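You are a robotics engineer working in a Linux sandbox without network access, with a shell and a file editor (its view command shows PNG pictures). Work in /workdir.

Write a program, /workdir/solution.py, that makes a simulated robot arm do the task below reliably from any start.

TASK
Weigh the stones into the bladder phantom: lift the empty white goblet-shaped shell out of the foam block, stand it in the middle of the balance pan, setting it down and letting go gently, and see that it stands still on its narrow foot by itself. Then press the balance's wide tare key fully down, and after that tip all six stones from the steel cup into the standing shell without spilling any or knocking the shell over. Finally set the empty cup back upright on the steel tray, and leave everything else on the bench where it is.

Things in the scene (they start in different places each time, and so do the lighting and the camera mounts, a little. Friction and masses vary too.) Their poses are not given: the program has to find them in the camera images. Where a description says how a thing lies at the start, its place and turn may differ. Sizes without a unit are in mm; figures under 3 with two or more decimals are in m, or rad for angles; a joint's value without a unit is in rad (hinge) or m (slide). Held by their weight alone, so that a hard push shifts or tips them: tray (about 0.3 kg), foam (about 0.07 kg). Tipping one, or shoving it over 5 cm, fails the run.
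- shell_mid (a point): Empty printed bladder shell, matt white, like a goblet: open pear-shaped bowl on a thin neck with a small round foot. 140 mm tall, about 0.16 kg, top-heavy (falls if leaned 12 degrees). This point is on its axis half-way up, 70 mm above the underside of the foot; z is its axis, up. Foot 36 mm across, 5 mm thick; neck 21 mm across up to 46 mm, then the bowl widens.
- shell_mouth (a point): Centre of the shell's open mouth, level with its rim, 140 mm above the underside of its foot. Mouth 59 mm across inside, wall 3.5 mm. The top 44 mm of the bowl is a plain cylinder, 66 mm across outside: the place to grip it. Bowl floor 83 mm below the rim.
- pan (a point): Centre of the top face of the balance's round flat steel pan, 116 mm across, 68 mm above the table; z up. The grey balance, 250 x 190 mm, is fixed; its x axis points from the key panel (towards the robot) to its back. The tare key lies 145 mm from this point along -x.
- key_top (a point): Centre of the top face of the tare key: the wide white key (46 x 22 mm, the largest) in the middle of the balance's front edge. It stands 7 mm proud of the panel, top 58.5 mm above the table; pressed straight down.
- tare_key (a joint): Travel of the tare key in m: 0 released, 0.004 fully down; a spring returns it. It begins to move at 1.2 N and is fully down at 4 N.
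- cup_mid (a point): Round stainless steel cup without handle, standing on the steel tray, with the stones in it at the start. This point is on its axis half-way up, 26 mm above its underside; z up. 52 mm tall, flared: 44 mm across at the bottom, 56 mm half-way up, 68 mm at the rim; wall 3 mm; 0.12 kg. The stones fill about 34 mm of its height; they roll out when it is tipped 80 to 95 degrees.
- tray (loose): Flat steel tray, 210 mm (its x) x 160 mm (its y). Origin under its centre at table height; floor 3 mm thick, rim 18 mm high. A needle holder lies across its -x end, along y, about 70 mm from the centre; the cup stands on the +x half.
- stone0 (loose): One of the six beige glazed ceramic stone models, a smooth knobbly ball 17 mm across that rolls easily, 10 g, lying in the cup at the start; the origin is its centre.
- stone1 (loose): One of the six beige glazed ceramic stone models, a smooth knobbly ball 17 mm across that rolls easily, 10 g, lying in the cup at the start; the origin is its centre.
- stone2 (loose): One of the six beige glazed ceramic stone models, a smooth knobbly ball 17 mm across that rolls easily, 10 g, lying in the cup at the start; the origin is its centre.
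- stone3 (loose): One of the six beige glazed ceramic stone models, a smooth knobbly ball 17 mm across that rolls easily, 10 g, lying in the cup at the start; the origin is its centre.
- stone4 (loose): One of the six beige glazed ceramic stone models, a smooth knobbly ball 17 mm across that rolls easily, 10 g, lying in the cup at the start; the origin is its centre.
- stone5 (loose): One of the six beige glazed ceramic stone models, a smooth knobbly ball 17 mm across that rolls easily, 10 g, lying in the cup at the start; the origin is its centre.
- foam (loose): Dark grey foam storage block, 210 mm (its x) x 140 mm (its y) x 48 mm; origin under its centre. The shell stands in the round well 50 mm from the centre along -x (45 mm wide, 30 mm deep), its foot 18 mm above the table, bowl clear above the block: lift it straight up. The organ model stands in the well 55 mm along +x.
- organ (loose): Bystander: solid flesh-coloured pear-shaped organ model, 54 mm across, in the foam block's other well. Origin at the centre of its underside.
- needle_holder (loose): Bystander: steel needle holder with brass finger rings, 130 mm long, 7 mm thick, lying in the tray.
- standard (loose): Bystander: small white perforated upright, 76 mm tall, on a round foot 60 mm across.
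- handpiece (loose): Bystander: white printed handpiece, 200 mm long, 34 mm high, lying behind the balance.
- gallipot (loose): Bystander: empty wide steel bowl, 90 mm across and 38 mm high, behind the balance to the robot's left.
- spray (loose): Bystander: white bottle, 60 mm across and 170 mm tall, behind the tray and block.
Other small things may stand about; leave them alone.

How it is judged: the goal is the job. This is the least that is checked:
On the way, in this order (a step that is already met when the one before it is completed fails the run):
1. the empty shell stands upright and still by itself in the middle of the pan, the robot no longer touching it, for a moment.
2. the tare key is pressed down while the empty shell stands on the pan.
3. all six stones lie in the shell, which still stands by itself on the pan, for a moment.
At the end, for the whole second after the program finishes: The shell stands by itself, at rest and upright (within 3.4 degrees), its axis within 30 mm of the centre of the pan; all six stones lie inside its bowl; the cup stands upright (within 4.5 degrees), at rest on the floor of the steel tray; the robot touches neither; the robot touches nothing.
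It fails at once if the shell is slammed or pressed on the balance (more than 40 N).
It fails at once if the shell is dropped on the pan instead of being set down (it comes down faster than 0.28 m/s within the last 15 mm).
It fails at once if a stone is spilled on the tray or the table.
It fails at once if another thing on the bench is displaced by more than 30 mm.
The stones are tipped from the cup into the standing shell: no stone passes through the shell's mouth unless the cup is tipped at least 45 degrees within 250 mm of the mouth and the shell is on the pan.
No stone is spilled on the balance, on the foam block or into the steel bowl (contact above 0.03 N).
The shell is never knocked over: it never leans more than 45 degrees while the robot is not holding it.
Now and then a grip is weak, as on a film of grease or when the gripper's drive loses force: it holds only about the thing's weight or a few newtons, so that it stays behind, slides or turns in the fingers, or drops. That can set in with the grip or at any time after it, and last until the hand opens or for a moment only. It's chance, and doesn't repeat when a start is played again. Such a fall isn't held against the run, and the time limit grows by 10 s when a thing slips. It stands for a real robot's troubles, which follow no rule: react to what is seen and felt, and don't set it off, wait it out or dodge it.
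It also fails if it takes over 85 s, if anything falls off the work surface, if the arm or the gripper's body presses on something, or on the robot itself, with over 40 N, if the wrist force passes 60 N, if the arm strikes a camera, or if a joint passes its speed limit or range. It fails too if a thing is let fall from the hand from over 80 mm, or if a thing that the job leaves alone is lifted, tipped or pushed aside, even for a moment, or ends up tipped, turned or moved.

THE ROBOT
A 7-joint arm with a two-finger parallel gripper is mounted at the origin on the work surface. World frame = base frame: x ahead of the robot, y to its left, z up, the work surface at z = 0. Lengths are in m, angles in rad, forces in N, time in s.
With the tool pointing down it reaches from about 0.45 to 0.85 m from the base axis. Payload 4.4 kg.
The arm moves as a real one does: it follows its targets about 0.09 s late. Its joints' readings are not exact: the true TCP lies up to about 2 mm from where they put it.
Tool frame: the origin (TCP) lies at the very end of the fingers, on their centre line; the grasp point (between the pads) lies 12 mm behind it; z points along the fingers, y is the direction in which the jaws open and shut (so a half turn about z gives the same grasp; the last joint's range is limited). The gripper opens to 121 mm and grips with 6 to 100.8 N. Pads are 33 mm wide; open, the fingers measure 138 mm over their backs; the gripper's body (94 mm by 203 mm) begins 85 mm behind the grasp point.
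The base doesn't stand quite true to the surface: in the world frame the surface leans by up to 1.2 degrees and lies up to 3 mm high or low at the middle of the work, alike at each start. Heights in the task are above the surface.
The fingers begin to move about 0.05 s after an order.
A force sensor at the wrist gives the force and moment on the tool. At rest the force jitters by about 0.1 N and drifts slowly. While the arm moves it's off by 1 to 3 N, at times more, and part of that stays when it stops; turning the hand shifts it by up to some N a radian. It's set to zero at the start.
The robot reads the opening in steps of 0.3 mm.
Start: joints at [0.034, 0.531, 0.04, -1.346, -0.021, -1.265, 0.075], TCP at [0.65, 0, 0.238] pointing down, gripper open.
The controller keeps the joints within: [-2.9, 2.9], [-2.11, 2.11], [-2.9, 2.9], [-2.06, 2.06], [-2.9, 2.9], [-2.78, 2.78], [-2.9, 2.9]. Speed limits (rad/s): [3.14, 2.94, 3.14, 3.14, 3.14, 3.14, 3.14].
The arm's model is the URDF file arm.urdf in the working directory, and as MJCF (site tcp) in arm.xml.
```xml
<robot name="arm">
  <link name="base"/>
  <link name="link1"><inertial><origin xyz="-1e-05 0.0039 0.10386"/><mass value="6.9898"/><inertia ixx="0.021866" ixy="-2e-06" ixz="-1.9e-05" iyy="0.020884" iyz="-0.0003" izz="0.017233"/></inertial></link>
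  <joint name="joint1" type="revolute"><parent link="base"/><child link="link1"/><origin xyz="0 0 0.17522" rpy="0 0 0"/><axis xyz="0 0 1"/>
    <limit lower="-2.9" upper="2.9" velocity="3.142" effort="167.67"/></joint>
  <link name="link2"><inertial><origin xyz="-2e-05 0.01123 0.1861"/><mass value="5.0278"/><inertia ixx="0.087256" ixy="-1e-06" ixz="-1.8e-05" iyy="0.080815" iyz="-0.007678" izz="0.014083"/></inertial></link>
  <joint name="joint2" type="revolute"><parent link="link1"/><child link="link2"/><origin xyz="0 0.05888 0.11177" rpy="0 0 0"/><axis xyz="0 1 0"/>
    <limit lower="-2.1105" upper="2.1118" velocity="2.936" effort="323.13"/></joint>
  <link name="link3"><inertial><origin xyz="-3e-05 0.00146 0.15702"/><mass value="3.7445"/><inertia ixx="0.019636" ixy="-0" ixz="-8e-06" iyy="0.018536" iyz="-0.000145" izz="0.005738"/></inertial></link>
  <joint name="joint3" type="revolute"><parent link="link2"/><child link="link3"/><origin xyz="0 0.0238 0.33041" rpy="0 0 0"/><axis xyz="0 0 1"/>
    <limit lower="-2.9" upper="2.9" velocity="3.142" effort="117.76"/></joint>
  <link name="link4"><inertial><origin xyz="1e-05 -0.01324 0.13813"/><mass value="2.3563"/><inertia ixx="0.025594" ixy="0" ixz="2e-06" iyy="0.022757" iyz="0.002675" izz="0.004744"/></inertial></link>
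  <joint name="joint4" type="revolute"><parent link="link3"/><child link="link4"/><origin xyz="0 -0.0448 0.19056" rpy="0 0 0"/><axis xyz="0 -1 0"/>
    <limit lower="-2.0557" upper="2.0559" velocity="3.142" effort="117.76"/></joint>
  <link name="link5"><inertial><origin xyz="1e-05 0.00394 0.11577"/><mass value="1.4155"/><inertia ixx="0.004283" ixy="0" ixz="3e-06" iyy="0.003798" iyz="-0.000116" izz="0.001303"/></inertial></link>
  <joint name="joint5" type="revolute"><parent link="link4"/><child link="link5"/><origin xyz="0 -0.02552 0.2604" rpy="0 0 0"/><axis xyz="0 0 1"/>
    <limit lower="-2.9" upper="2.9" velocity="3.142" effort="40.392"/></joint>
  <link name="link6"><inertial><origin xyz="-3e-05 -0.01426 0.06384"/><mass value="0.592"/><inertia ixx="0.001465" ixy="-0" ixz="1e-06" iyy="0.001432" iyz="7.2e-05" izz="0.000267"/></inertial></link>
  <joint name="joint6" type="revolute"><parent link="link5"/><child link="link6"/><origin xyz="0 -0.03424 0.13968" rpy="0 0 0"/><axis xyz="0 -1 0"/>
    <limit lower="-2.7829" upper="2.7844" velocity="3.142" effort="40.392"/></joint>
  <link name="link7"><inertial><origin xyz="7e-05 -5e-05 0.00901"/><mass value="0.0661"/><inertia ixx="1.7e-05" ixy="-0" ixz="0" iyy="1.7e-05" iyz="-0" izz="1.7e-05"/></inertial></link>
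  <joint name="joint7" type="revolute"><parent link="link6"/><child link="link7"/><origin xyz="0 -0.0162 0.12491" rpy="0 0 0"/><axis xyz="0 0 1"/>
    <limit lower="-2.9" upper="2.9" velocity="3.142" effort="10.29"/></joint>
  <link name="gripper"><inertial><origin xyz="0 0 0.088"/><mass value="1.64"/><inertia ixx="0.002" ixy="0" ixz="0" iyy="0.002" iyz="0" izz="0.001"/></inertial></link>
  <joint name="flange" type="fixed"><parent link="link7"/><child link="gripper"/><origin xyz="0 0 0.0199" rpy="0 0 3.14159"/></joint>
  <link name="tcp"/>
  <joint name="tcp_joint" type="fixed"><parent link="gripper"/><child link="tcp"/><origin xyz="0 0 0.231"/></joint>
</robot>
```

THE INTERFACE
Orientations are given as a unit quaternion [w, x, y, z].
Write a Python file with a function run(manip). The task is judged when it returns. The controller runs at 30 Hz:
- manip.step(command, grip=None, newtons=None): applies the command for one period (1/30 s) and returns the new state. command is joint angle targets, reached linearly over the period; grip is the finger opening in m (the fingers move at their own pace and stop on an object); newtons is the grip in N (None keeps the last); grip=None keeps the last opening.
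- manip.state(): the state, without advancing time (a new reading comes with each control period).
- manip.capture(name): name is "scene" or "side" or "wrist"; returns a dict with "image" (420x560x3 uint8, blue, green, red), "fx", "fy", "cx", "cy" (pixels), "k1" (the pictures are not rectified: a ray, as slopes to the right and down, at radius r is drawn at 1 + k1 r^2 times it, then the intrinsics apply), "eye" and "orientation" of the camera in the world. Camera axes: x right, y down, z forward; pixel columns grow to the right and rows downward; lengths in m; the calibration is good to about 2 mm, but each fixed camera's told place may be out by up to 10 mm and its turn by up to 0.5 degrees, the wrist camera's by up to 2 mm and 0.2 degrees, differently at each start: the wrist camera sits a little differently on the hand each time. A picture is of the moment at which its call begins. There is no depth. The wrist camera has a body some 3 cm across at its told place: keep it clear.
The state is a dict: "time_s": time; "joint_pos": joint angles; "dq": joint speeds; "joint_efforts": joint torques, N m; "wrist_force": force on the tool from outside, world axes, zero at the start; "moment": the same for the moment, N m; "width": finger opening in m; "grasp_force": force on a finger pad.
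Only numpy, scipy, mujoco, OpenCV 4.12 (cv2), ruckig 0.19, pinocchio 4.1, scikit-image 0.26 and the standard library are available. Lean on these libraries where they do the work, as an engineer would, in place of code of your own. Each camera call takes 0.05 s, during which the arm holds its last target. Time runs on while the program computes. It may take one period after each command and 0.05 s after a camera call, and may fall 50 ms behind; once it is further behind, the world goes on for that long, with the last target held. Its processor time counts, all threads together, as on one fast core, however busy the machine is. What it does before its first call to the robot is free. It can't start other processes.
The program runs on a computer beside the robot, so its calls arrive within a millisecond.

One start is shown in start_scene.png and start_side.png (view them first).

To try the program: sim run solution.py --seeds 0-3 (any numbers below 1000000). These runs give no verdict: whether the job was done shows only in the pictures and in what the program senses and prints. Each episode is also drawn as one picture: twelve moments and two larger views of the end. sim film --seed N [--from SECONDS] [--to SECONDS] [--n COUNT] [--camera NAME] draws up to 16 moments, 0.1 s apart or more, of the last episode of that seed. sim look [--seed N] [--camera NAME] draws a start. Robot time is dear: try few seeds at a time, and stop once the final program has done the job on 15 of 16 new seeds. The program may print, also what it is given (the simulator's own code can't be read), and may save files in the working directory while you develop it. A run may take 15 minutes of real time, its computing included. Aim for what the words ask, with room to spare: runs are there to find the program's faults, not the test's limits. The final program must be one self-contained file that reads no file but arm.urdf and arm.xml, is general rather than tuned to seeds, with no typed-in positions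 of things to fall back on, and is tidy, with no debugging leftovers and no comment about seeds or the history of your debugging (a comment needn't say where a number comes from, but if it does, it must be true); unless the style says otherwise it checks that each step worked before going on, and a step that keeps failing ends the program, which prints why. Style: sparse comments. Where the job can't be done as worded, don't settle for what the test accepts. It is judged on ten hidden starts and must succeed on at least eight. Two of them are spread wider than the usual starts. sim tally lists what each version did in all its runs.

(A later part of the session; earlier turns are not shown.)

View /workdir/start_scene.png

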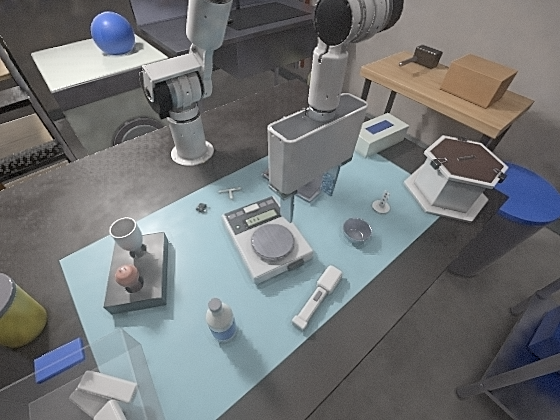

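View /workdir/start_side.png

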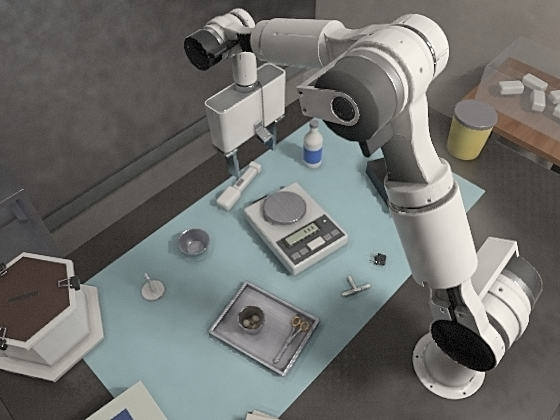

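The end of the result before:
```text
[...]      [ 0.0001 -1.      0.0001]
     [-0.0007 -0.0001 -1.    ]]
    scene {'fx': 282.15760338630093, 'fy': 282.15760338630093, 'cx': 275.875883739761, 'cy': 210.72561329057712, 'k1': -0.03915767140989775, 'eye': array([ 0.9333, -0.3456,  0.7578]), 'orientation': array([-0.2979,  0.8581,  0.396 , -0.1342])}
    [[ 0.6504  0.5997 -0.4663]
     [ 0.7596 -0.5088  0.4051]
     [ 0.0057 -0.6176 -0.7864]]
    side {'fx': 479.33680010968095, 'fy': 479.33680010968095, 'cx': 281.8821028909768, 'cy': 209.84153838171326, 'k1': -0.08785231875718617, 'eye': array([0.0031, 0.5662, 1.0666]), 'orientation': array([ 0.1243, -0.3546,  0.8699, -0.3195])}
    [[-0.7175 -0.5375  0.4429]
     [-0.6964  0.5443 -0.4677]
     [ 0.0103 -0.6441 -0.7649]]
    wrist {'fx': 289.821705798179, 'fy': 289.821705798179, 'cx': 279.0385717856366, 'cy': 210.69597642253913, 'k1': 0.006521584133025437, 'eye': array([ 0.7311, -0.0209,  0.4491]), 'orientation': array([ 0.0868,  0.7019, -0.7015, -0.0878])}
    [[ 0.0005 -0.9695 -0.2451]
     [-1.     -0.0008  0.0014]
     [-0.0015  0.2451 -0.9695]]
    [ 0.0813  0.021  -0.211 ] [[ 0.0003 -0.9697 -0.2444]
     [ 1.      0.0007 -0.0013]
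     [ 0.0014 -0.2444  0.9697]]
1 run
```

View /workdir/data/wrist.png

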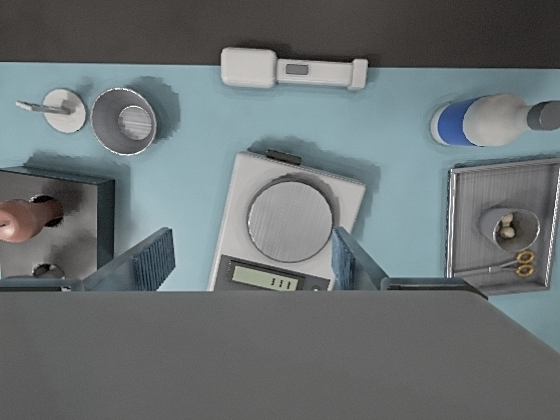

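```bash
cd /workdir; cat > dev/p1.py <<'E'
import numpy as np, mujoco, cv2, pickle, glob
from scipy.spatial.transform import Rotation as Ro
m=mujoco.MjModel.from_xml_path('arm.xml');d=mujoco.MjData(m)
D=np.diag([1.,-1,-1])
def fk(q):
    d.qpos[:]=q;mujoco.mj_kinematics(m,d);mujoco.mj_comPos(m,d)
    return d.site_xpos[0].copy(),d.site_xmat[0].reshape(3,3).copy()
def ik(p,R,q):
    q=q.copy();J=np.zeros((6,7))
    for i in range(60):
        pp,RR=fk(q);mujoco.mj_jacSite(m,d,J[:3],J[3:],0)
        e=np.r_[p-pp,Ro.from_matrix(R@RR.T).as_rotvec()]
        Ji=J.T@np.linalg.inv(J@J.T+1e-4*np.eye(6))
        n=np.zeros(7);n[2]=-q[2]*.3*(i<40)
        q+=.5*(Ji@e+n-Ji@J@n)
    return q
def run(manip):
    q=manip.state()['joint_pos'].copy();out=[]
    def cap(n):
        c=manip.capture(n);c['q']=manip.state()['joint_pos'];c['name']=n;out.append(c)
    cap('wrist')
    for k,p in enumerate([(.58,0,.42),(.54,.28,.25),(.56,0,.22),(.54,-.28,.25)]):
        q1=ik(np.array(p),D,q)
        for t in np.linspace(0,1,40): manip.step(q+(q1-q)*(10*t**3-15*t**4+6*t**5))
        q=q1
        for i in range(8): manip.step(q)
        cap('wrist')
        if k==0: cap('scene');cap('side')
    pickle.dump(out,open('data/s_%d.pkl'%int(out[0]['image'].astype(int).sum()%100000),'wb'))
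E
sim run dev/p1.py --seeds 0-7 | grep -v peaks; ls data; python -c "
import cv2,numpy as np,pickle,glob
F=sorted(glob.glob('data/s_*.pkl'))
I=[pickle.load(open(f,'rb')) for f in F]
cv2.imwrite('m.png',np.vstack([np.hstack([o[1]['image'][:300] for o in I[k:k+2]]) for k in range(0,8,2)]))
cv2.imwrite('m2.png',np.vstack([np.hstack([o[k]['image'][:300] for k in (4,5,6)]) for o in I[:5]]))"
```

View /workdir/m.png

View /workdir/m2.png

```text
seed 0: ran (8.05 s)
seed 1: ran (8.05 s)
seed 2: ran (8.05 s)
seed 3: ran (8.05 s)
seed 4: ran (8.05 s)
seed 5: ran (8.05 s)
seed 6: ran (8.05 s)
seed 7: ran (8.05 s)
seed 0 drawn, picture: /workdir/pics/film_9_0.png
seed 1 drawn, picture: /workdir/pics/film_9_1.png
seed 2 drawn, picture: /workdir/pics/film_9_2.png
seed 3 drawn, picture: /workdir/pics/film_9_3.png
seed 4 drawn, picture: /workdir/pics/film_9_4.png
seed 5 drawn, picture: /workdir/pics/film_9_5.png
seed 6 drawn, picture: /workdir/pics/film_9_6.png
seed 7 drawn, picture: /workdir/pics/film_9_7.png
8 run
s_13202.pkl
s_21858.pkl
s_26419.pkl
s_59975.pkl
s_63929.pkl
s_66748.pkl
s_73346.pkl
s_94365.pkl
scene.png
side.png
wrist.png
```

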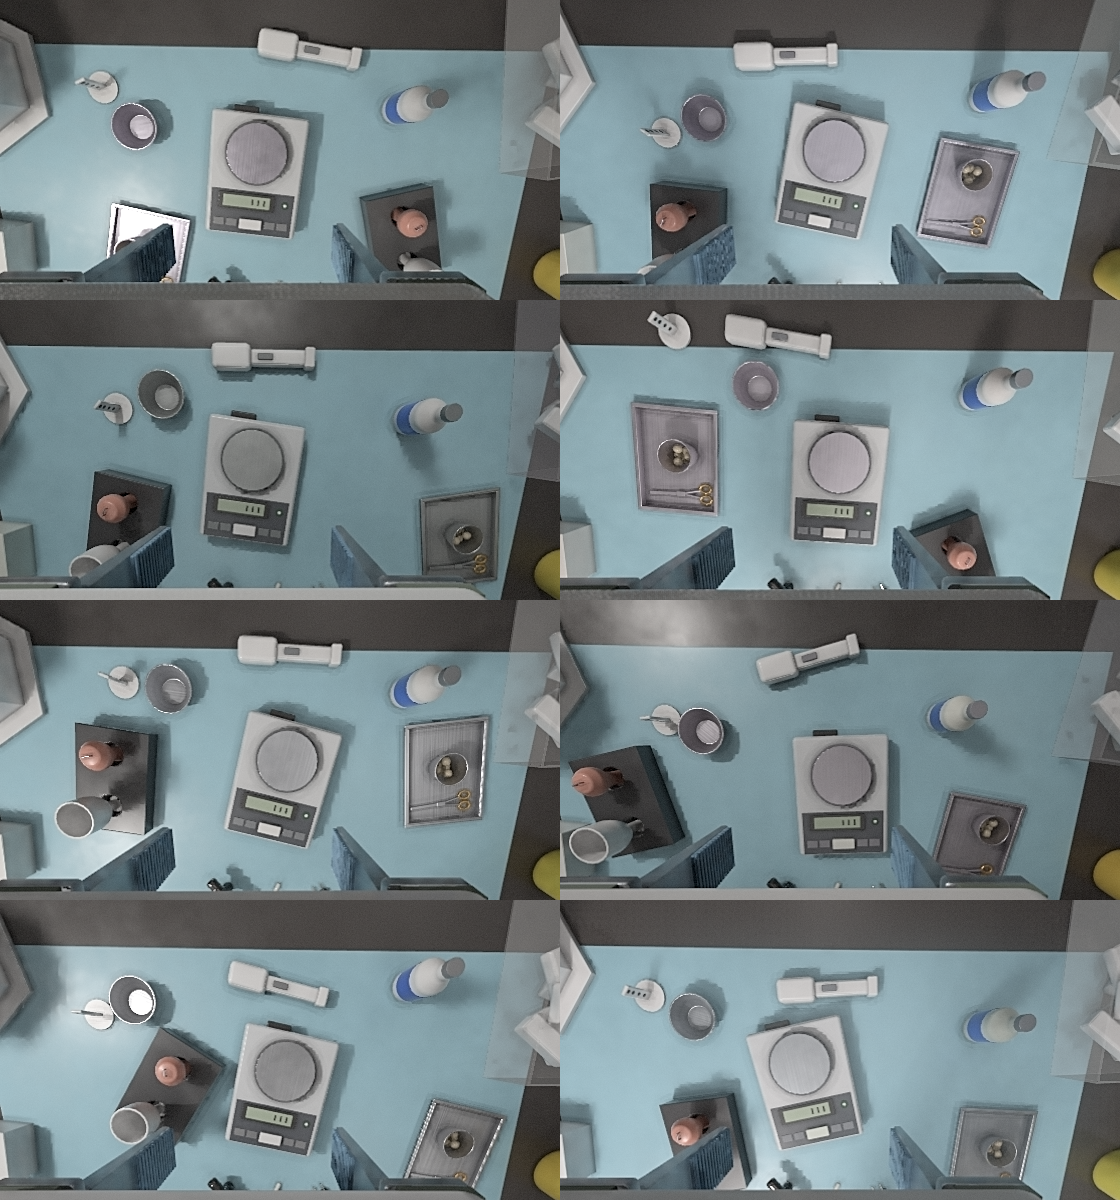

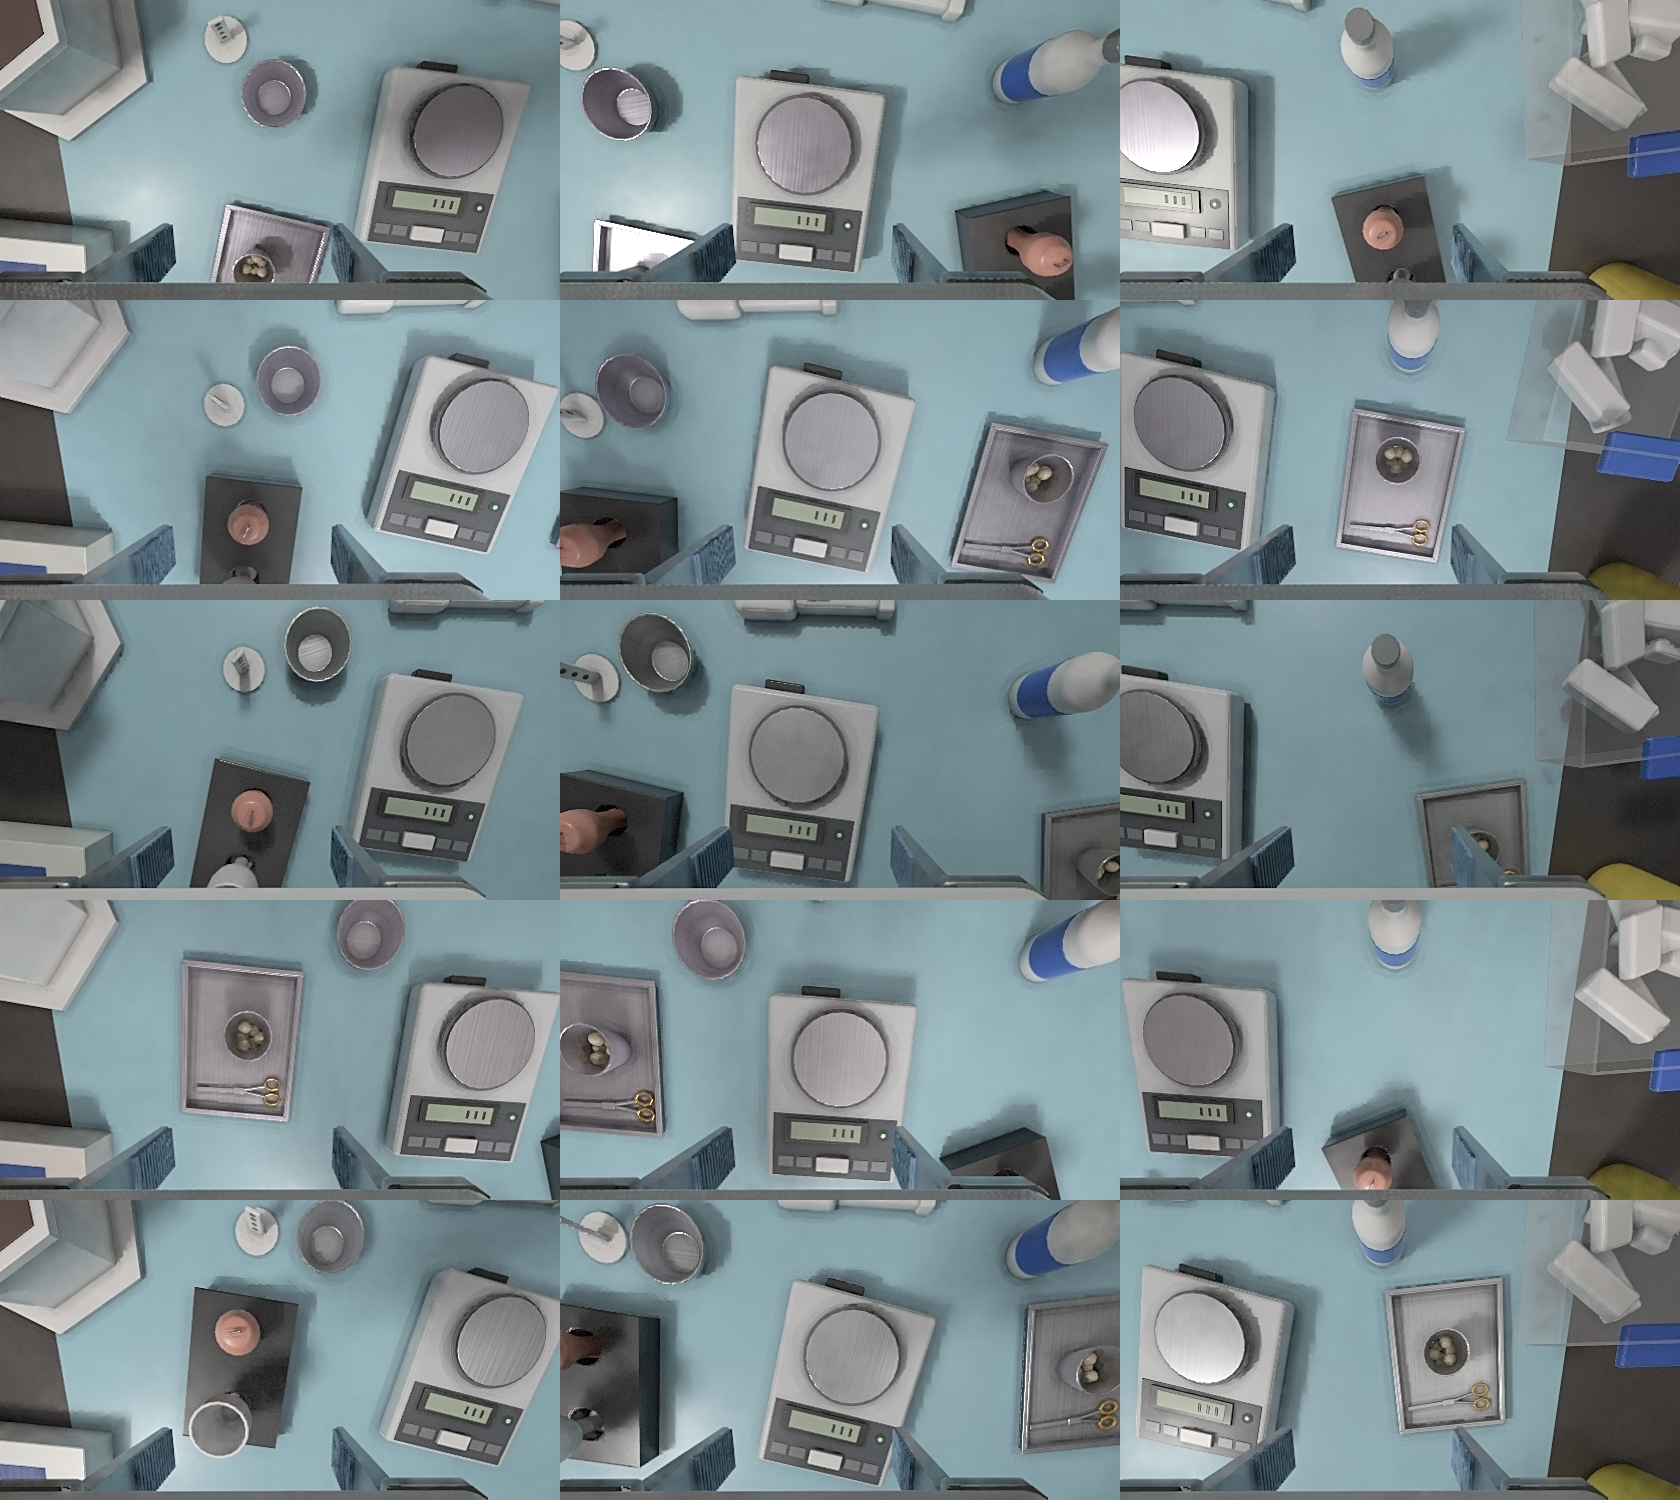

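```bash
cd /workdir; cat > dev/kin.py <<'E'
import sys; sys.path.insert(0,'dev')
from p1 import *
np.set_printoptions(precision=2,suppress=True)
def Rt(yaw,pitch): return Ro.from_euler('ZY',[yaw,pitch],degrees=True).as_matrix()@D
q0=np.array([0.034, 0.531, 0.04, -1.346, -0.021, -1.265, 0.075])
def go(p,R):
    q=q0.copy();p0,R0=fk(q);rv=Ro.from_matrix(R@R0.T).as_rotvec()
    for t in np.linspace(0,1,8): q=ik(p0+(np.array(p)-p0)*t,Ro.from_rotvec(rv*t).as_matrix()@R0,q)
    return q,np.linalg.norm(fk(q)[0]-p)
for p in [(.35,.25,.13),(.33,-.2,.13),(.33,-.2,.25),(.45,0,.055),(.42,0,.055)]:
  for pit in (0,10): print('down',p,pit,*go(p,Rt(0,pit)))
for p in [(.42,.22,.04),(.65,.35,.04),(.42,-.4,.04),(.68,-.35,.04)]:
    a=np.degrees(np.arctan2(p[1],p[0]));s=np.sign(p[1])
    for off in (-15,0,20): print('cup',p,off,*go(p,Rt(a-s*(90-off*-1)*1,-35)))
for s in(1,-1):
  for x in (.58,.7):
    for t in (-35,0,40,78): print('pour',s,x,t,*go((x,0,.25),Rt(-s*90,t)))
E
python dev/kin.py; python -c "
import cv2,numpy as np,pickle,glob
F=sorted(glob.glob('data/s_*.pkl'))
I=[pickle.load(open(f,'rb')) for f in F]
cv2.imwrite('m.png',np.vstack([np.hstack([o[k]['image'] for k in (2,3)]) for o in I[:3]]))"
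```

View /workdir/m.png

```text
down (0.35, 0.25, 0.13) 0 [ 0.71  0.28  0.   -2.07 -0.   -0.79  0.71] 2.1152025036594776e-14
down (0.35, 0.25, 0.13) 10 [ 0.62  0.37  0.   -1.93  0.12 -0.98  0.55] 2.5004076720381814e-14
down (0.33, -0.2, 0.13) 0 [-0.44  0.21 -0.   -2.17  0.   -0.76 -0.45] 5.1350672883513904e-14
down (0.33, -0.2, 0.13) 10 [-0.38  0.31 -0.   -2.06 -0.08 -0.94 -0.33] 4.6423836714511986e-14
down (0.33, -0.2, 0.25) 0 [-0.44  0.05 -0.   -1.99  0.   -1.1  -0.45] 1.0953765608951924e-13
down (0.33, -0.2, 0.25) 10 [-0.38  0.16 -0.   -1.89 -0.07 -1.26 -0.36] 5.549589050587885e-14
down (0.45, 0, 0.055) 0 [ 0.09  0.44 -0.   -2.1   0.   -0.61  0.08] 1.5672807073287185e-14
down (0.45, 0, 0.055) 10 [ 0.07  0.53 -0.   -1.93  0.02 -0.85  0.06] 7.503372488002598e-15
down (0.42, 0, 0.055) 0 [ 0.09  0.4  -0.   -2.17  0.   -0.57  0.09] 1.6479248892548138e-14
down (0.42, 0, 0.055) 10 [ 0.08  0.49 -0.   -2.01  0.02 -0.81  0.06] 9.053477125663561e-15
cup (0.42, 0.22, 0.04) -15 [ 0.98  0.61 -0.   -2.2  -0.96 -0.75  2.66] 6.806081742798581e-14
cup (0.42, 0.22, 0.04) 0 [ 0.96  0.67 -0.   -2.04 -0.72 -0.89  2.64] 4.943975930383795e-14
cup (0.42, 0.22, 0.04) 20 [ 0.89  0.74 -0.   -1.84 -0.49 -1.07  2.68] 4.308269819673944e-14
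cup (0.65, 0.35, 0.04) -15 [ 0.83  0.9  -0.   -1.47 -0.76 -0.98  2.14] 1.7341091265885827e-13
cup (0.65, 0.35, 0.04) 0 [ 0.82  0.99 -0.   -1.25 -0.62 -1.2   2.21] 5.423756625673687e-14
cup (0.65, 0.35, 0.04) 20 [ 0.78  1.13  0.   -0.92 -0.48 -1.49  2.34] 4.485558858967527e-15
cup (0.42, -0.4, 0.04) -15 [-1.1   0.71  0.   -1.75  0.8  -0.91 -2.23] 1.1132993214092692e-13
cup (0.42, -0.4, 0.04) 0 [-1.08  0.77  0.   -1.61  0.66 -1.08 -2.3 ] 7.496823137526627e-14
cup (0.42, -0.4, 0.04) 20 [-1.02  0.86  0.   -1.42  0.51 -1.28 -2.43] 6.518734229894431e-14
cup (0.68, -0.35, 0.04) -15 [-0.73  0.94  0.01 -1.21  0.69 -1.1  -1.92] 1.401366480782855e-13
cup (0.68, -0.35, 0.04) 0 [-0.72  1.04  0.01 -1.    0.61 -1.32 -2.03] 1.1664510756468872e-13
cup (0.68, -0.35, 0.04) 20 [-0.68  1.19  0.01 -0.66  0.51 -1.64 -2.17] 2.481448762476743e-13
pour 1 0.58 -35 [ 0.41  0.52 -0.   -1.58 -0.57 -1.34  2.19] 5.509293689745776e-14
pour 1 0.58 0 [ 0.07  0.4  -0.   -1.53  0.   -1.21  1.64] 5.149650289072574e-14
pour 1 0.58 40 [-0.35  0.56 -0.   -1.44  0.65 -1.46  1.04] 3.185093495428385e-14
pour 1 0.58 78 [-0.55  0.89 -0.   -1.37  1.05 -1.84  0.75] 1.8656392815800728e-14
pour 1 0.7 -35 [ 0.34  0.73 -0.   -1.2  -0.57 -1.46  2.05] 6.65769943881228e-14
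pour 1 0.7 0 [ 0.06  0.63 -0.   -1.15  0.   -1.36  1.62] 5.982916413530219e-14
pour 1 0.7 40 [-0.29  0.76 -0.   -1.05  0.66 -1.57  1.19] 2.252638139540674e-14
pour 1 0.7 78 [-0.47  1.05  0.   -0.98  1.16 -1.88  1.  ] 9.840398695574126e-15
pour -1 0.58 -35 [-0.31  0.52  0.   -1.45  0.59 -1.41 -2.04] 4.7435894662003746e-14
pour -1 0.58 0 [ 0.06  0.4   0.   -1.53 -0.   -1.21 -1.5 ] 3.375667139717783e-14
pour -1 0.58 40 [ 0.44  0.56  0.   -1.59 -0.63 -1.39 -0.89] 1.076608689492361e-14
pour -1 0.58 78 [ 0.59  0.89 -0.   -1.58 -0.97 -1.75 -0.55] 1.2537473393194666e-14
pour -1 0.7 -35 [-0.26  0.73  0.   -1.07  0.59 -1.53 -1.91] 8.12260364396481e-14
pour -1 0.7 0 [ 0.05  0.63  0.   -1.15 -0.   -1.36 -1.52] 5.607560104532677e-14
pour -1 0.7 40 [ 0.37  0.76  0.   -1.21 -0.65 -1.49 -1.04] 6.3399470274868514e-15
pour -1 0.7 78 [ 0.5   1.05 -0.   -1.2  -1.08 -1.8  -0.78] 4.047258801609511e-14
```

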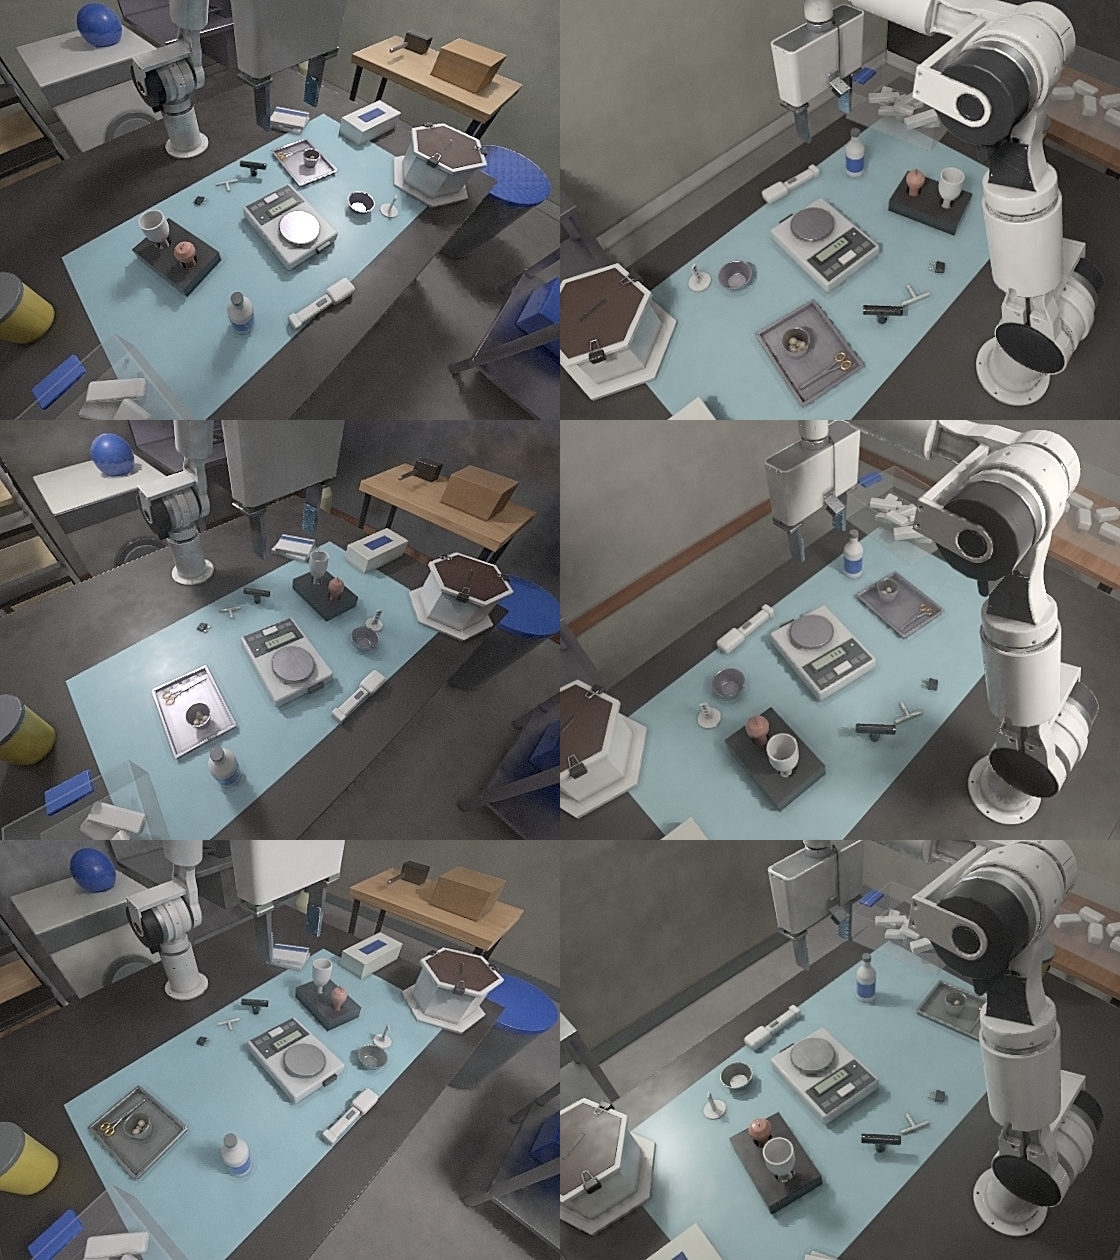

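```bash
cd /workdir; cat > solution.py <<'E'
"""Stand the shell on the balance, tare, pour the stones in and put the cup back."""
from collections import namedtuple

import cv2
import mujoco
import numpy as np
from scipy.spatial.transform import Rotation

DT = 1 / 30
UP = np.array([0.0, 0.0, 1.0])
OPEN = 0.121
PAD_DEPTH = 0.012

Ring = namedtuple("Ring", "radii height")
MOUTH = Ring((0.0295, 0.033), 0.158)
RIM = Ring((0.031, 0.034), 0.055)
PAN = Ring((0.058,), 0.068)
SHELL_HEIGHT = 0.140
CUP_HEIGHT = 0.052
KEY_OFFSET = 0.145
KEY_HEIGHT = 0.0585

CUP_LEAN = np.radians(-35)

# The hand's pose: TCP, heading of the camera side, and lean of the hand towards that side.
Pose = namedtuple("Pose", "p yaw pitch")


class Failure(Exception):
    pass


def rotation(yaw, pitch):
    cy, sy, cp, sp = np.cos(yaw), np.sin(yaw), np.cos(pitch), np.sin(pitch)
    return np.array([[cy * cp, sy, -cy * sp], [sy * cp, -cy, -sy * sp], [-sp, 0, -cp]])


def heading(yaw):
    return np.array([np.cos(yaw), np.sin(yaw), 0.0])


def azimuth(p):
    return np.arctan2(p[1], p[0])


def raised(pose, dz):
    return pose._replace(p=pose.p + dz * UP)


def ease(t):
    return t ** 3 * (10 - 15 * t + 6 * t * t)


def blend(a, b, s):
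    """Interpolates round the base, so that the hand never cuts in towards it."""
    ends = [np.array([np.hypot(*e.p[:2]), azimuth(e.p), e.p[2], e.yaw, e.pitch]) for e in (a, b)]
    r, angle, z, yaw, pitch = ends[0] + s * (ends[1] - ends[0])
    return Pose(r * heading(angle) + z * UP, yaw, pitch)


class Arm:
    def __init__(self, manip):
        self.model = mujoco.MjModel.from_xml_path("arm.xml")
        self.data = mujoco.MjData(self.model)
        self.limit = self.model.jnt_range[:, 1] - 0.025
        self.manip = manip
        self.state = manip.state()
        self.q = np.array(self.state["joint_pos"])
        self.home = self.q.copy()
        self.pose = Pose(self.fk(self.q)[0], 0.0, 0.0)

    def fk(self, q):
        self.data.qpos[:] = q
        mujoco.mj_kinematics(self.model, self.data)
        return self.data.site_xpos[0].copy(), self.data.site_xmat[0].reshape(3, 3).copy()

    def tool(self):
        return self.fk(self.state["joint_pos"])

    def ik(self, pose, q, iterations=4):
        free = [0, 1, 3, 4, 5, 6]
        goal, q, jac = rotation(pose.yaw, pose.pitch), q.copy(), np.zeros((6, 7))
        for _ in range(iterations):
            p, rot = self.fk(q)
            mujoco.mj_comPos(self.model, self.data)
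            mujoco.mj_jacSite(self.model, self.data, jac[:3], jac[3:], 0)
            error = np.r_[pose.p - p, Rotation.from_matrix(goal @ rot.T).as_rotvec()]
            j = jac[:, free]
            dq = j.T @ np.linalg.solve(j @ j.T + 1e-5 * np.eye(6), error)
            q[free] += dq / max(1.0, np.abs(dq).max() / 0.3)
            q = np.clip(q, -self.limit, self.limit)
        return q

    def reaches(self, pose):
        q = self.ik(pose, self.home, 20)
        return (np.linalg.norm(self.fk(q)[0] - pose.p) < 5e-4
                and np.all(np.abs(q) < self.limit - 0.02) and q[3] < -0.45)

    def step(self, pose=None, grip=None, newtons=None):
        if pose is not None:
            self.q += np.clip(self.ik(pose, self.q) - self.q, -2.4 * DT, 2.4 * DT)
            self.pose = pose
        self.state = self.manip.step(self.q, grip, newtons)

    def wait(self, seconds, grip=None, newtons=None):
        for _ in range(round(seconds / DT)):
            self.step(None, grip, newtons)

    def follow(self, path, seconds):
        n = round(seconds / DT)
        for i in range(1, n + 1):
            self.step(path(ease(i / n)))

    def move(self, goal, speed=0.3, least=0.5):
        start = self.pose
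        turn = max(abs(goal.yaw - start.yaw), abs(goal.pitch - start.pitch))
        seconds = max(least, 0.3 + max(np.linalg.norm(goal.p - start.p) / speed, turn / (3.5 * speed)))
        self.follow(lambda s: blend(start, goal, s), seconds)

    def force(self, seconds=0.2):
        samples = []
        for _ in range(round(seconds / DT)):
            self.step()
            samples.append(self.state["wrist_force"])
        return np.mean(samples, axis=0)

    def touch_down(self, depth, speed, newtons):
        """Sinks until the wrist feels the given force; tells whether it did."""
        rest = self.force()[2]
        for _ in range(round(depth / speed / DT)):
            self.step(raised(self.pose, -speed * DT))
            if self.state["wrist_force"][2] - rest > newtons:
                return True
        return False

    def look(self, settle=0.2):
        self.wait(settle)
        return View(self.manip.capture("wrist"), self.tool(), self.state["width"])


class View:
    def __init__(self, shot, tool=None, width=None):
        self.shot = shot
        self.image = shot["image"]
        self.eye = np.asarray(shot["eye"])
        self.rot = Rotation.from_quat(shot["orientation"], scalar_first=True).as_matrix()
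        self.tool = tool
        self.grey = cv2.cvtColor(self.image, cv2.COLOR_BGR2GRAY).astype(np.float32)
        smooth = cv2.GaussianBlur(self.grey, (0, 0), 0.7)
        self.gradient = np.dstack([cv2.Sobel(smooth, -1, 1, 0), cv2.Sobel(smooth, -1, 0, 1)]) / 8
        self.clear = np.ones(self.grey.shape, np.float32)
        if tool is not None:
            self.clear[280:] = 0
            for side in (-1, 1):
                corners = np.array([[x, side * (width / 2 + y), z] for x in (-0.018, 0.018)
                                    for y, z in ((-0.001, 0.001), (0.008, 0.001), (-0.001, -0.1), (0.02, -0.1))])
                outline = cv2.convexHull(self.project(tool[0] + corners @ tool[1].T).astype(np.int32))
                cv2.fillConvexPoly(self.clear, outline, 0)

    def project(self, points):
        s = self.shot
        local = ((points - self.eye) @ self.rot).astype(np.float32)
        slopes = local[..., :2] / np.maximum(local[..., 2:], 1e-3)
        r2 = np.minimum(slopes[..., :1] ** 2 + slopes[..., 1:] ** 2, 2.5)
        return slopes * (1 + s["k1"] * r2) * np.float32([s["fx"], s["fy"]]) + np.float32([s["cx"], s["cy"]])

    @staticmethod
    def sample(layer, pixels):
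        return cv2.remap(layer, pixels.astype(np.float32), None, cv2.INTER_LINEAR)


def plane_grid(xs, ys, z):
    return np.stack(np.broadcast_arrays(xs[:, None], ys[None, :], z), axis=-1)


def colour_share(view, pixels, test):
    b, g, r = np.moveaxis(view.sample(view.image, pixels).astype(np.float32) + 1, -1, 0)
    return test(b, g, r).astype(np.float32)


def is_beige(b, g, r):
    return (g > 1.13 * b) & (r > 0.97 * g) & (r < 1.2 * g) & (g > 45)


def is_white(b, g, r):
    return (np.minimum(b, r) > 0.87 * np.maximum(b, r)) & (g > 85)


def is_blue(b, g, r):
    return (b > 1.45 * g) & (b > 1.9 * r) & (b > 60)


CELL = 0.0025
BENCH_X = np.arange(0.2, 0.95, CELL)
BENCH_Y = np.arange(-0.6, 0.6, CELL)


def ring_candidates(views, ring, content=None, count=3):
    """Places where the views agree on a level circle of this size, filled with the given colour."""
    grid = plane_grid(BENCH_X, BENCH_Y, ring.height)
    radius = np.mean(ring.radii) / CELL
    half = int(radius) + 3
    i, j = np.mgrid[-half:half + 1, -half:half + 1]
    band = np.exp(-0.5 * ((np.hypot(i, j) - radius) / 0.8) ** 2)
    band /= band.sum()
    angle = 2 * np.arctan2(i, j)
    total, weight = 0, 0.5
    for view in views:
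        pixels = view.project(grid)
        clear = cv2.erode(view.sample(view.clear, pixels), None)
        flat = view.sample(view.grey, pixels)
        gx, gy = cv2.Sobel(flat, -1, 1, 0) / 8, cv2.Sobel(flat, -1, 0, 1) / 8
        scale = clear / (gx * gx + gy * gy + 16)
        score = (cv2.filter2D((gx * gx - gy * gy) * scale, -1, band * np.cos(angle))
                 + cv2.filter2D(2 * gx * gy * scale, -1, band * np.sin(angle)))
        if content:
            share = cv2.blur(colour_share(view, pixels, content), (int(1.6 * radius),) * 2)
            score *= 0.4 + 0.6 * np.minimum(share / 0.2, 1)
        slack = 5 if view.tool else 13
        total = total + cv2.dilate(score, np.ones((slack, slack), np.uint8))
        weight = weight + cv2.blur(clear, (2 * half, 2 * half))
    score = cv2.GaussianBlur(total / weight, (0, 0), 1.5)
    found = []
    for _ in range(count):
        _, best, _, (col, row) = cv2.minMaxLoc(score)
        found.append((grid[row, col], best))
        cv2.circle(score, (col, row), half, 0, -1)
    return found


def circle(normal, count=64):
    a = np.cross(normal, [0.3, 1.0, 0.1])
    a /= np.linalg.norm(a)
    t = np.linspace(0, 2 * np.pi, count, endpoint=False)[:, None]
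    return np.cos(t) * a + np.sin(t) * np.cross(normal, a)


def ring_scores(views, ring, centres, normal):
    """Mean edge strength across the circle's outline, for each of the centres."""
    spokes = circle(normal)
    along = np.cross(normal, spokes)
    total, weight = 0, 1e-6
    for view in views:
        outline = centres.mean(axis=0) + ring.radii[-1] * spokes
        tangent = view.project(outline + 0.002 * along) - view.project(outline)
        across = tangent[:, ::-1] * [1, -1] / (np.linalg.norm(tangent, axis=1, keepdims=True) + 1e-9)
        for radius in ring.radii:
            pixels = view.project(centres[:, None] + radius * spokes)
            clear = view.sample(view.clear, pixels)
            gradient = view.sample(view.gradient, pixels)
            edge = np.abs(gradient[..., 0] * across[:, 0] + gradient[..., 1] * across[:, 1])
            total = total + (clear * edge / (edge + 8)).sum(axis=1)
            weight = weight + clear.sum(axis=1)
    return total / np.maximum(weight, 0.3 * len(spokes) * len(ring.radii))


def fit_ring(views, ring, centre, spans, normal=UP):
    """Coarse-to-fine search for the circle's centre within the given half-ranges (vectors)."""
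    spans = np.array(spans, float)
    steps = 13 if len(spans) < 3 else 9
    offsets = np.stack(np.meshgrid(*[np.linspace(-1, 1, steps)] * len(spans)), -1).reshape(-1, len(spans))
    for scale in (1, 0.35, 0.1):
        centres = centre + scale * offsets @ spans
        scores = ring_scores(views, ring, centres, normal)
        centre = centres[scores.argmax()]
    return centre, scores.max()


def level_spans(reach):
    return reach * np.eye(3)[:2]


def locate_ring(close, others, ring, guess, reach=0.012):
    """The close view gives the line of sight, the others the place along it."""
    centre, quality = fit_ring([close], ring, guess, level_spans(reach))
    sight = (centre - close.eye) / (centre - close.eye)[2]
    if others:
        centre, _ = fit_ring([close] + others, ring, centre, [0.009 * sight])
        centre, quality = fit_ring([close], ring, centre, level_spans(0.002))
    return centre, quality


def find_key(views, pan):
    """The white key on its dark panel: returns its centre and the heading of the balance."""
    u, v = [a.ravel() for a in np.meshgrid(np.arange(-0.015, 0.0151, 0.002), np.arange(-0.028, 0.0281, 0.002))]
    inside = (np.abs(u) < 0.011) & (np.abs(v) < 0.023)
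    template = inside / inside.sum() - ~inside / (~inside).sum()

    def contrast(centres, yaws):
        c, s = np.cos(yaws)[:, None], np.sin(yaws)[:, None]
        points = centres[:, None] + np.stack([c * u - s * v, s * u + c * v, 0 * c * u], -1)
        return np.mean([view.sample(view.grey, view.project(points)) @ template for view in views], axis=0)

    yaws = np.radians(np.arange(-80, 80, 0.5))
    centres = pan + (KEY_HEIGHT - PAN.height) * UP - KEY_OFFSET * np.array([heading(a) for a in yaws])
    best = contrast(centres, yaws).argmax()
    yaw, shifts = yaws[best], np.arange(-0.005, 0.0051, 0.001)
    centres = centres[best] + plane_grid(shifts, shifts, 0.0).reshape(-1, 3)
    scores = contrast(centres, np.full(len(centres), yaw))
    return centres[scores.argmax()], yaw, scores.max()


def find_bottle(views):
    """The spray bottle, by its blue label; None if it is not seen."""
    grid = plane_grid(BENCH_X, BENCH_Y, 0.06)
    votes = sum(cv2.blur(colour_share(v, v.project(grid), is_blue), (25, 25)) ** 0.5 for v in views)
    votes = np.nan_to_num(votes) * (grid[..., 0] > 0.6) * (np.abs(grid[..., 1]) < 0.52)
    _, best, _, (col, row) = cv2.minMaxLoc(votes)
    return grid[row, col] if best > 1 else None


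class Job:
    def __init__(self, manip):
        self.manip = manip
        self.arm = Arm(manip)

    def say(self, *words):
        print(f"{self.arm.state['time_s']:5.1f} s:", *words)

    def overhead(self, target, height, back=0.06):
        """A pose from which the wrist camera looks down on the target."""
        yaw = azimuth(target)
        return self.first_reachable(
            Pose(target + height * UP - back * heading(yaw), yaw, pitch) for pitch in np.radians(np.arange(0, 36, 4)))

    def first_reachable(self, poses):
        for pose in poses:
            if self.arm.reaches(pose):
                return pose
        raise Failure("a target is out of the arm's reach")

    def survey(self):
        arm = self.arm
        self.views = [arm.look(0)]
        for y in (0.14, -0.14):
            arm.move(Pose(np.array([0.53, y, 0.38]), 0.0, np.radians(10)), 0.35)
            self.views.append(arm.look())
            if y > 0:
                fixed = [View(self.manip.capture(name)) for name in ("scene", "side")]
        views = self.views[1:] + fixed
        self.pans = ring_candidates(views, PAN)
        self.mouths = ring_candidates(views, MOUTH, is_white)
        self.rims = ring_candidates(views, RIM, is_beige)
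        self.bottle = find_bottle(self.views + fixed)
        self.say(self.pans, self.mouths, self.rims, self.bottle)

    def measure_balance(self):
        guess = self.pans[0][0]
        self.arm.move(self.overhead(guess, 0.19, 0.11))
        view = self.arm.look()
        self.pan, quality = locate_ring(view, self.views, PAN, guess)
        self.key, self.key_yaw, contrast = find_key([view], self.pan)
        self.views.append(view)
        self.say("pan", self.pan, quality, "key", self.key, self.key_yaw, contrast)

    def stand_shell(self):
        arm = self.arm
        guess = self.mouths[0][0]
        arm.move(self.overhead(guess, 0.07))
        mouth, quality = locate_ring(arm.look(), self.views, MOUTH, guess)
        self.say("mouth", mouth, quality)
        yaw = azimuth(mouth)
        grasp = self.first_reachable(
            Pose(mouth - 0.022 * UP + PAD_DEPTH * rotation(yaw, pitch)[:, 2], yaw, pitch)
            for pitch in np.radians(np.arange(0, 29, 4)))
        arm.move(raised(grasp, 0.06))
        arm.step(grip=0.1)
        arm.move(grasp, 0.15)
        arm.wait(0.15)
        for w in np.linspace(0.085, 0.055, 16):
            arm.step(grip=w, newtons=40)
        arm.wait(0.3, grip=0)
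        arm.look(0)
        arm.move(raised(grasp, 0.012), 0.1)
        arm.look()
        arm.move(raised(grasp, 0.12), 0.15)
        arm.look()
        offset = rotation(yaw, grasp.pitch).T @ (mouth - grasp.p)
        yaw = azimuth(self.pan)
        stand = Pose(self.pan + SHELL_HEIGHT * UP - rotation(yaw, grasp.pitch) @ offset, yaw, grasp.pitch)
        arm.move(raised(stand, 0.07), 0.25)
        arm.move(raised(stand, 0.008), 0.15)
        arm.look()
        self.say("touch", arm.touch_down(0.02, 0.008, 3), arm.tool()[0] - stand.p)
        arm.wait(0.3)
        p, rot = arm.tool()
        self.mouth = p + rot @ offset
        width = arm.state["width"]
        for w in np.linspace(width, width + 0.012, 15):
            arm.step(grip=w, newtons=10)
        arm.wait(0.3, grip=0.11)
        arm.move(raised(arm.pose, 0.07), 0.15)
        arm.move(self.overhead(self.mouth, 0.045))
        seen, quality = fit_ring([arm.look()], MOUTH, self.mouth, level_spans(0.012))
        self.say("standing", self.mouth, seen, quality)
        self.mouth = seen

    def tare(self):
        arm = self.arm
        target = self.key - 0.002 * heading(self.key_yaw)
        press = self.first_reachable(Pose(target - 0.008 * UP, self.key_yaw, pitch) for pitch in np.radians(np.arange(0, 13, 2)))
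        press = raised(press, 0.008)
        arm.move(raised(press, 0.19))
        arm.step(grip=0, newtons=30)
        arm.move(raised(press, 0.008), 0.2)
        arm.look()
        self.say("key", arm.touch_down(0.02, 0.007, 9), arm.tool()[0] - press.p)
        arm.wait(0.3)
        arm.move(raised(press, 0.2), 0.25)

    def pour(self):
        arm = self.arm
        guess = self.rims[0][0]
        side = np.sign(guess[1] - self.pan[1])
        arm.step(grip=OPEN)
        yaw = azimuth(guess) - side * np.pi / 2
        grasp = self.first_reachable(Pose(guess, yaw - side * a, CUP_LEAN) for a in np.radians(np.arange(0, 60, 8)))
        yaw = grasp.yaw
        arm.move(Pose(guess + 0.2 * UP - 0.03 * heading(yaw), yaw, np.radians(-10)))
        arm.move(Pose(guess + 0.08 * UP - 0.04 * heading(yaw), yaw, np.radians(-20)))
        rim, quality = locate_ring(arm.look(), self.views, RIM, guess)
        self.say("rim", rim, quality, yaw)
        rot = rotation(yaw, CUP_LEAN)
        grasp = Pose(rim - 0.010 * UP + PAD_DEPTH * rot[:, 2], yaw, CUP_LEAN)
        arm.step(grip=0.095)
        arm.move(raised(grasp, 0.05))
        arm.move(grasp, 0.15)
        arm.look()
        for w in np.linspace(0.085, 0.055, 16):
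            arm.step(grip=w, newtons=60)
        arm.wait(0.3, grip=0)
        arm.look(0)
        offset = rot.T @ (rim - grasp.p)
        lip = rot.T @ (rim + 0.034 * heading(yaw) - grasp.p)
        arm.move(raised(grasp, 0.012), 0.1)
        arm.look()
        arm.move(raised(grasp, 0.2), 0.2)
        arm.look()
        way = azimuth(self.mouth) - side * np.pi / 2

        def tipped(tilt):
            tilt = np.radians(tilt)
            early = np.clip((np.radians(70) - tilt) / np.radians(70), 0, 1)
            place = self.mouth + (0.008 + 0.03 * early) * UP - (0.016 + 0.04 * early ** 2) * heading(way)
            return Pose(place - rotation(way, CUP_LEAN + tilt) @ lip, way, CUP_LEAN + tilt)

        arm.move(tipped(0), 0.25)
        arm.look()
        arm.follow(lambda s: tipped(55 * s), 1.6)
        arm.look()
        for a in (55, 75, 95):
            arm.follow(lambda s: tipped(a + 20 * s), 1.8)
            arm.look()
        arm.wait(0.4)
        arm.look()
        arm.follow(lambda s: tipped(115 * (1 - s)), 2.6)
        arm.look()
        arm.move(raised(grasp, 0.2), 0.3)
        arm.move(raised(grasp, 0.008), 0.2)
        arm.look()
        self.say("cup", arm.touch_down(0.02, 0.008, 3), arm.tool()[0] - grasp.p)
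        width = arm.state["width"]
        for w in np.linspace(width, width + 0.012, 10):
            arm.step(grip=w, newtons=10)
        arm.wait(0.3, grip=0.095)
        arm.move(raised(grasp, 0.1), 0.2)
        arm.look()


def run(manip):
    np.set_printoptions(precision=4, suppress=True)
    cv2.setNumThreads(1)
    job = Job(manip)
    try:
        job.survey()
        job.measure_balance()
        job.stand_shell()
        job.tare()
        job.pour()
    except Failure as reason:
        job.say("stopped:", reason)
E
cat > dev/wrap.py <<'E'

_run = run
def run(manip):
    import pickle, time, traceback
    class Rec:
        def __init__(s): s.steps=[]; s.shots=[]
        def state(s): return manip.state()
        def step(s,q,grip=None,newtons=None):
            st=manip.step(q,grip,newtons); s.steps.append(dict(st,cmd=np.array(q),grip=grip,newtons=newtons)); return st
        def capture(s,n):
            st=manip.state(); c=manip.capture(n); s.shots.append(dict(c,name=n,state=st)); return c
    r=Rec()
    try: _run(r)
    except Exception: traceback.print_exc(); print(traceback.format_exc())
    tag='%05d'%(int(r.shots[0]['image'].astype(int).sum())%100000)
    print('log',tag)
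    pickle.dump((r.steps,r.shots),open(f'data/r_{tag}.pkl','wb'))
E
cat > dev/go.sh <<'E'
cd /workdir; cat solution.py dev/wrap.py > dev/w.py; sim run dev/w.py --seeds $1
E
cat > dev/t1.py <<'E'
import sys,glob,pickle,time; sys.path.insert(0,'.')
from solution import *
np.set_printoptions(precision=3,suppress=True)
class M:
    def state(s): return {'joint_pos':np.zeros(7)}
arm=Arm(M())
for f in sorted(glob.glob('data/s_*.pkl')):
    S=pickle.load(open(f,'rb'))
    V=[View(c,arm.fk(c['q']),.121) if c['name']=='wrist' else View(c) for c in S]
    t=time.time();print(f)
    for ring,c in((PAN,None),(MOUTH,is_white),(RIM,is_beige)):
        print('  ',[(p[:2],round(s,2)) for p,s in ring_candidates(V[1:4],ring,c)])
    print('  ',find_bottle(V[:4]),time.time()-t)
    p,q=locate_ring(V[5],[V[0],V[4],V[6]],PAN,ring_candidates(V[1:4],PAN)[0][0]);print('  ',p,q,find_key([V[5]],p))
E
python dev/t1.py 2>&1 | sed 's/array//g'
```

```text
data/s_13202.pkl
   [(([0.63 , 0.025]), 0.65), (([0.42 , 0.597]), 0.35), (([0.405, 0.272]), 0.28)]
   [(([ 0.395, -0.303]), 0.58), (([0.35, 0.31]), 0.36), (([0.39 , 0.582]), 0.29)]
   [(([0.418, 0.295]), 0.35), (([0.385, 0.32 ]), 0.17), (([ 0.305, -0.29 ]), 0.17)]
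   [ 0.708 -0.23   0.06 ] 0.22909069061279297
   [0.63  0.023 0.064] 0.7014704996997279 (([0.486, 0.041, 0.055]), np.float64(-0.12217304763960307), np.float64(118.96012885108925))
data/s_21858.pkl
   [(([ 0.633, -0.01 ]), 0.64), (([ 0.755, -0.58 ]), 0.28), (([ 0.558, -0.27 ]), 0.26)]
   [(([0.395, 0.312]), 0.56), (([0.693, 0.195]), 0.36), (([0.368, 0.34 ]), 0.32)]
   [(([ 0.59, -0.29]), 0.23), (([0.433, 0.3  ]), 0.15), (([ 0.75 , -0.328]), 0.13)]
   None 0.21199870109558105
   [ 0.636 -0.011  0.064] 0.713067516485755 (([0.494, 0.021, 0.055]), np.float64(-0.2181661564992912), np.float64(111.53690096182874))
data/s_26419.pkl
   [(([0.62 , 0.032]), 0.66), (([0.72 , 0.192]), 0.28), (([ 0.485, -0.393]), 0.27)]
   [(([0.425, 0.317]), 0.67), (([0.725, 0.16 ]), 0.35), (([0.4  , 0.347]), 0.33)]
   [(([ 0.453, -0.415]), 0.28), (([0.468, 0.287]), 0.14), (([ 0.395, -0.45 ]), 0.14)]
   None 0.21823978424072266
   [0.619 0.034 0.068] 0.6655445979086506 (([0.476, 0.053, 0.059]), np.float64(-0.1308996938995747), np.float64(86.84663167589882))
data/s_59975.pkl
   [(([ 0.615, -0.02 ]), 0.65), (([0.415, 0.592]), 0.28), (([0.65, 0.3 ]), 0.28)]
   [(([ 0.343, -0.3  ]), 0.65), (([0.395, 0.585]), 0.35), (([0.64 , 0.225]), 0.28)]
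   [(([0.628, 0.302]), 0.38), (([ 0.235, -0.293]), 0.18), (([0.595, 0.327]), 0.15)]
   [ 0.733 -0.268  0.06 ] 0.2143392562866211
   [ 0.614 -0.02   0.066] 0.7660938632115988 (([ 0.469, -0.01 ,  0.056]), np.float64(-0.06981317007977318), np.float64(110.70039915313777))
data/s_63929.pkl
   [(([ 0.615, -0.033]), 0.68), (([0.528, 0.285]), 0.27), (([0.4  , 0.587]), 0.26)]
   [(([0.523, 0.327]), 0.67), (([0.495, 0.355]), 0.35), (([0.645, 0.267]), 0.25)]
   [(([ 0.603, -0.358]), 0.3), (([0.555, 0.292]), 0.16), (([ 0.75 , -0.283]), 0.16)]
   [ 0.728 -0.235  0.06 ] 0.21820068359375
   [ 0.617 -0.036  0.064] 0.7407545209794599 (([0.476, 0.   , 0.055]), np.float64(-0.2530727415391778), np.float64(117.76725042676976))
data/s_66748.pkl
   [(([ 0.59 , -0.023]), 0.64), (([0.413, 0.587]), 0.29), (([ 0.465, -0.   ]), 0.28)]
   [(([0.48 , 0.412]), 0.68), (([0.398, 0.582]), 0.29), (([0.673, 0.195]), 0.27)]
   [(([ 0.475, -0.34 ]), 0.34), (([0.38 , 0.545]), 0.18), (([ 0.4  , -0.348]), 0.15)]
   [ 0.695 -0.218  0.06 ] 0.21924781799316406
   [ 0.588 -0.023  0.067] 0.6163756467779883 (([ 0.448, -0.029,  0.058]), np.float64(0.04363323129985824), np.float64(66.23777435200668))
data/s_73346.pkl
   [(([ 0.598, -0.03 ]), 0.62), (([0.418, 0.595]), 0.27), (([ 0.465, -0.03 ]), 0.26)]
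   [(([0.513, 0.235]), 0.66), (([0.715, 0.207]), 0.28), (([ 0.775, -0.56 ]), 0.27)]
   [(([ 0.445, -0.393]), 0.32), (([ 0.383, -0.415]), 0.17), (([0.58 , 0.215]), 0.17)]
   [ 0.753 -0.243  0.06 ] 0.22947311401367188
   [ 0.595 -0.031  0.066] 0.6679650310050307 (([ 0.455, -0.001,  0.056]), np.float64(-0.2181661564992912), np.float64(120.02684298500789))
data/s_94365.pkl
   [(([0.61 , 0.055]), 0.68), (([0.408, 0.587]), 0.3), (([0.403, 0.207]), 0.27)]
   [(([0.38 , 0.252]), 0.63), (([0.35 , 0.277]), 0.34), (([0.388, 0.58 ]), 0.31)]
   [(([ 0.428, -0.363]), 0.22), (([0.42 , 0.227]), 0.17), (([0.29 , 0.375]), 0.15)]
   [ 0.665 -0.283  0.06 ] 0.22603487968444824
   [0.611 0.056 0.065] 0.7383088254593161 (([0.469, 0.025, 0.055]), np.float64(0.20943951023931956), np.float64(98.77988981645994))
```

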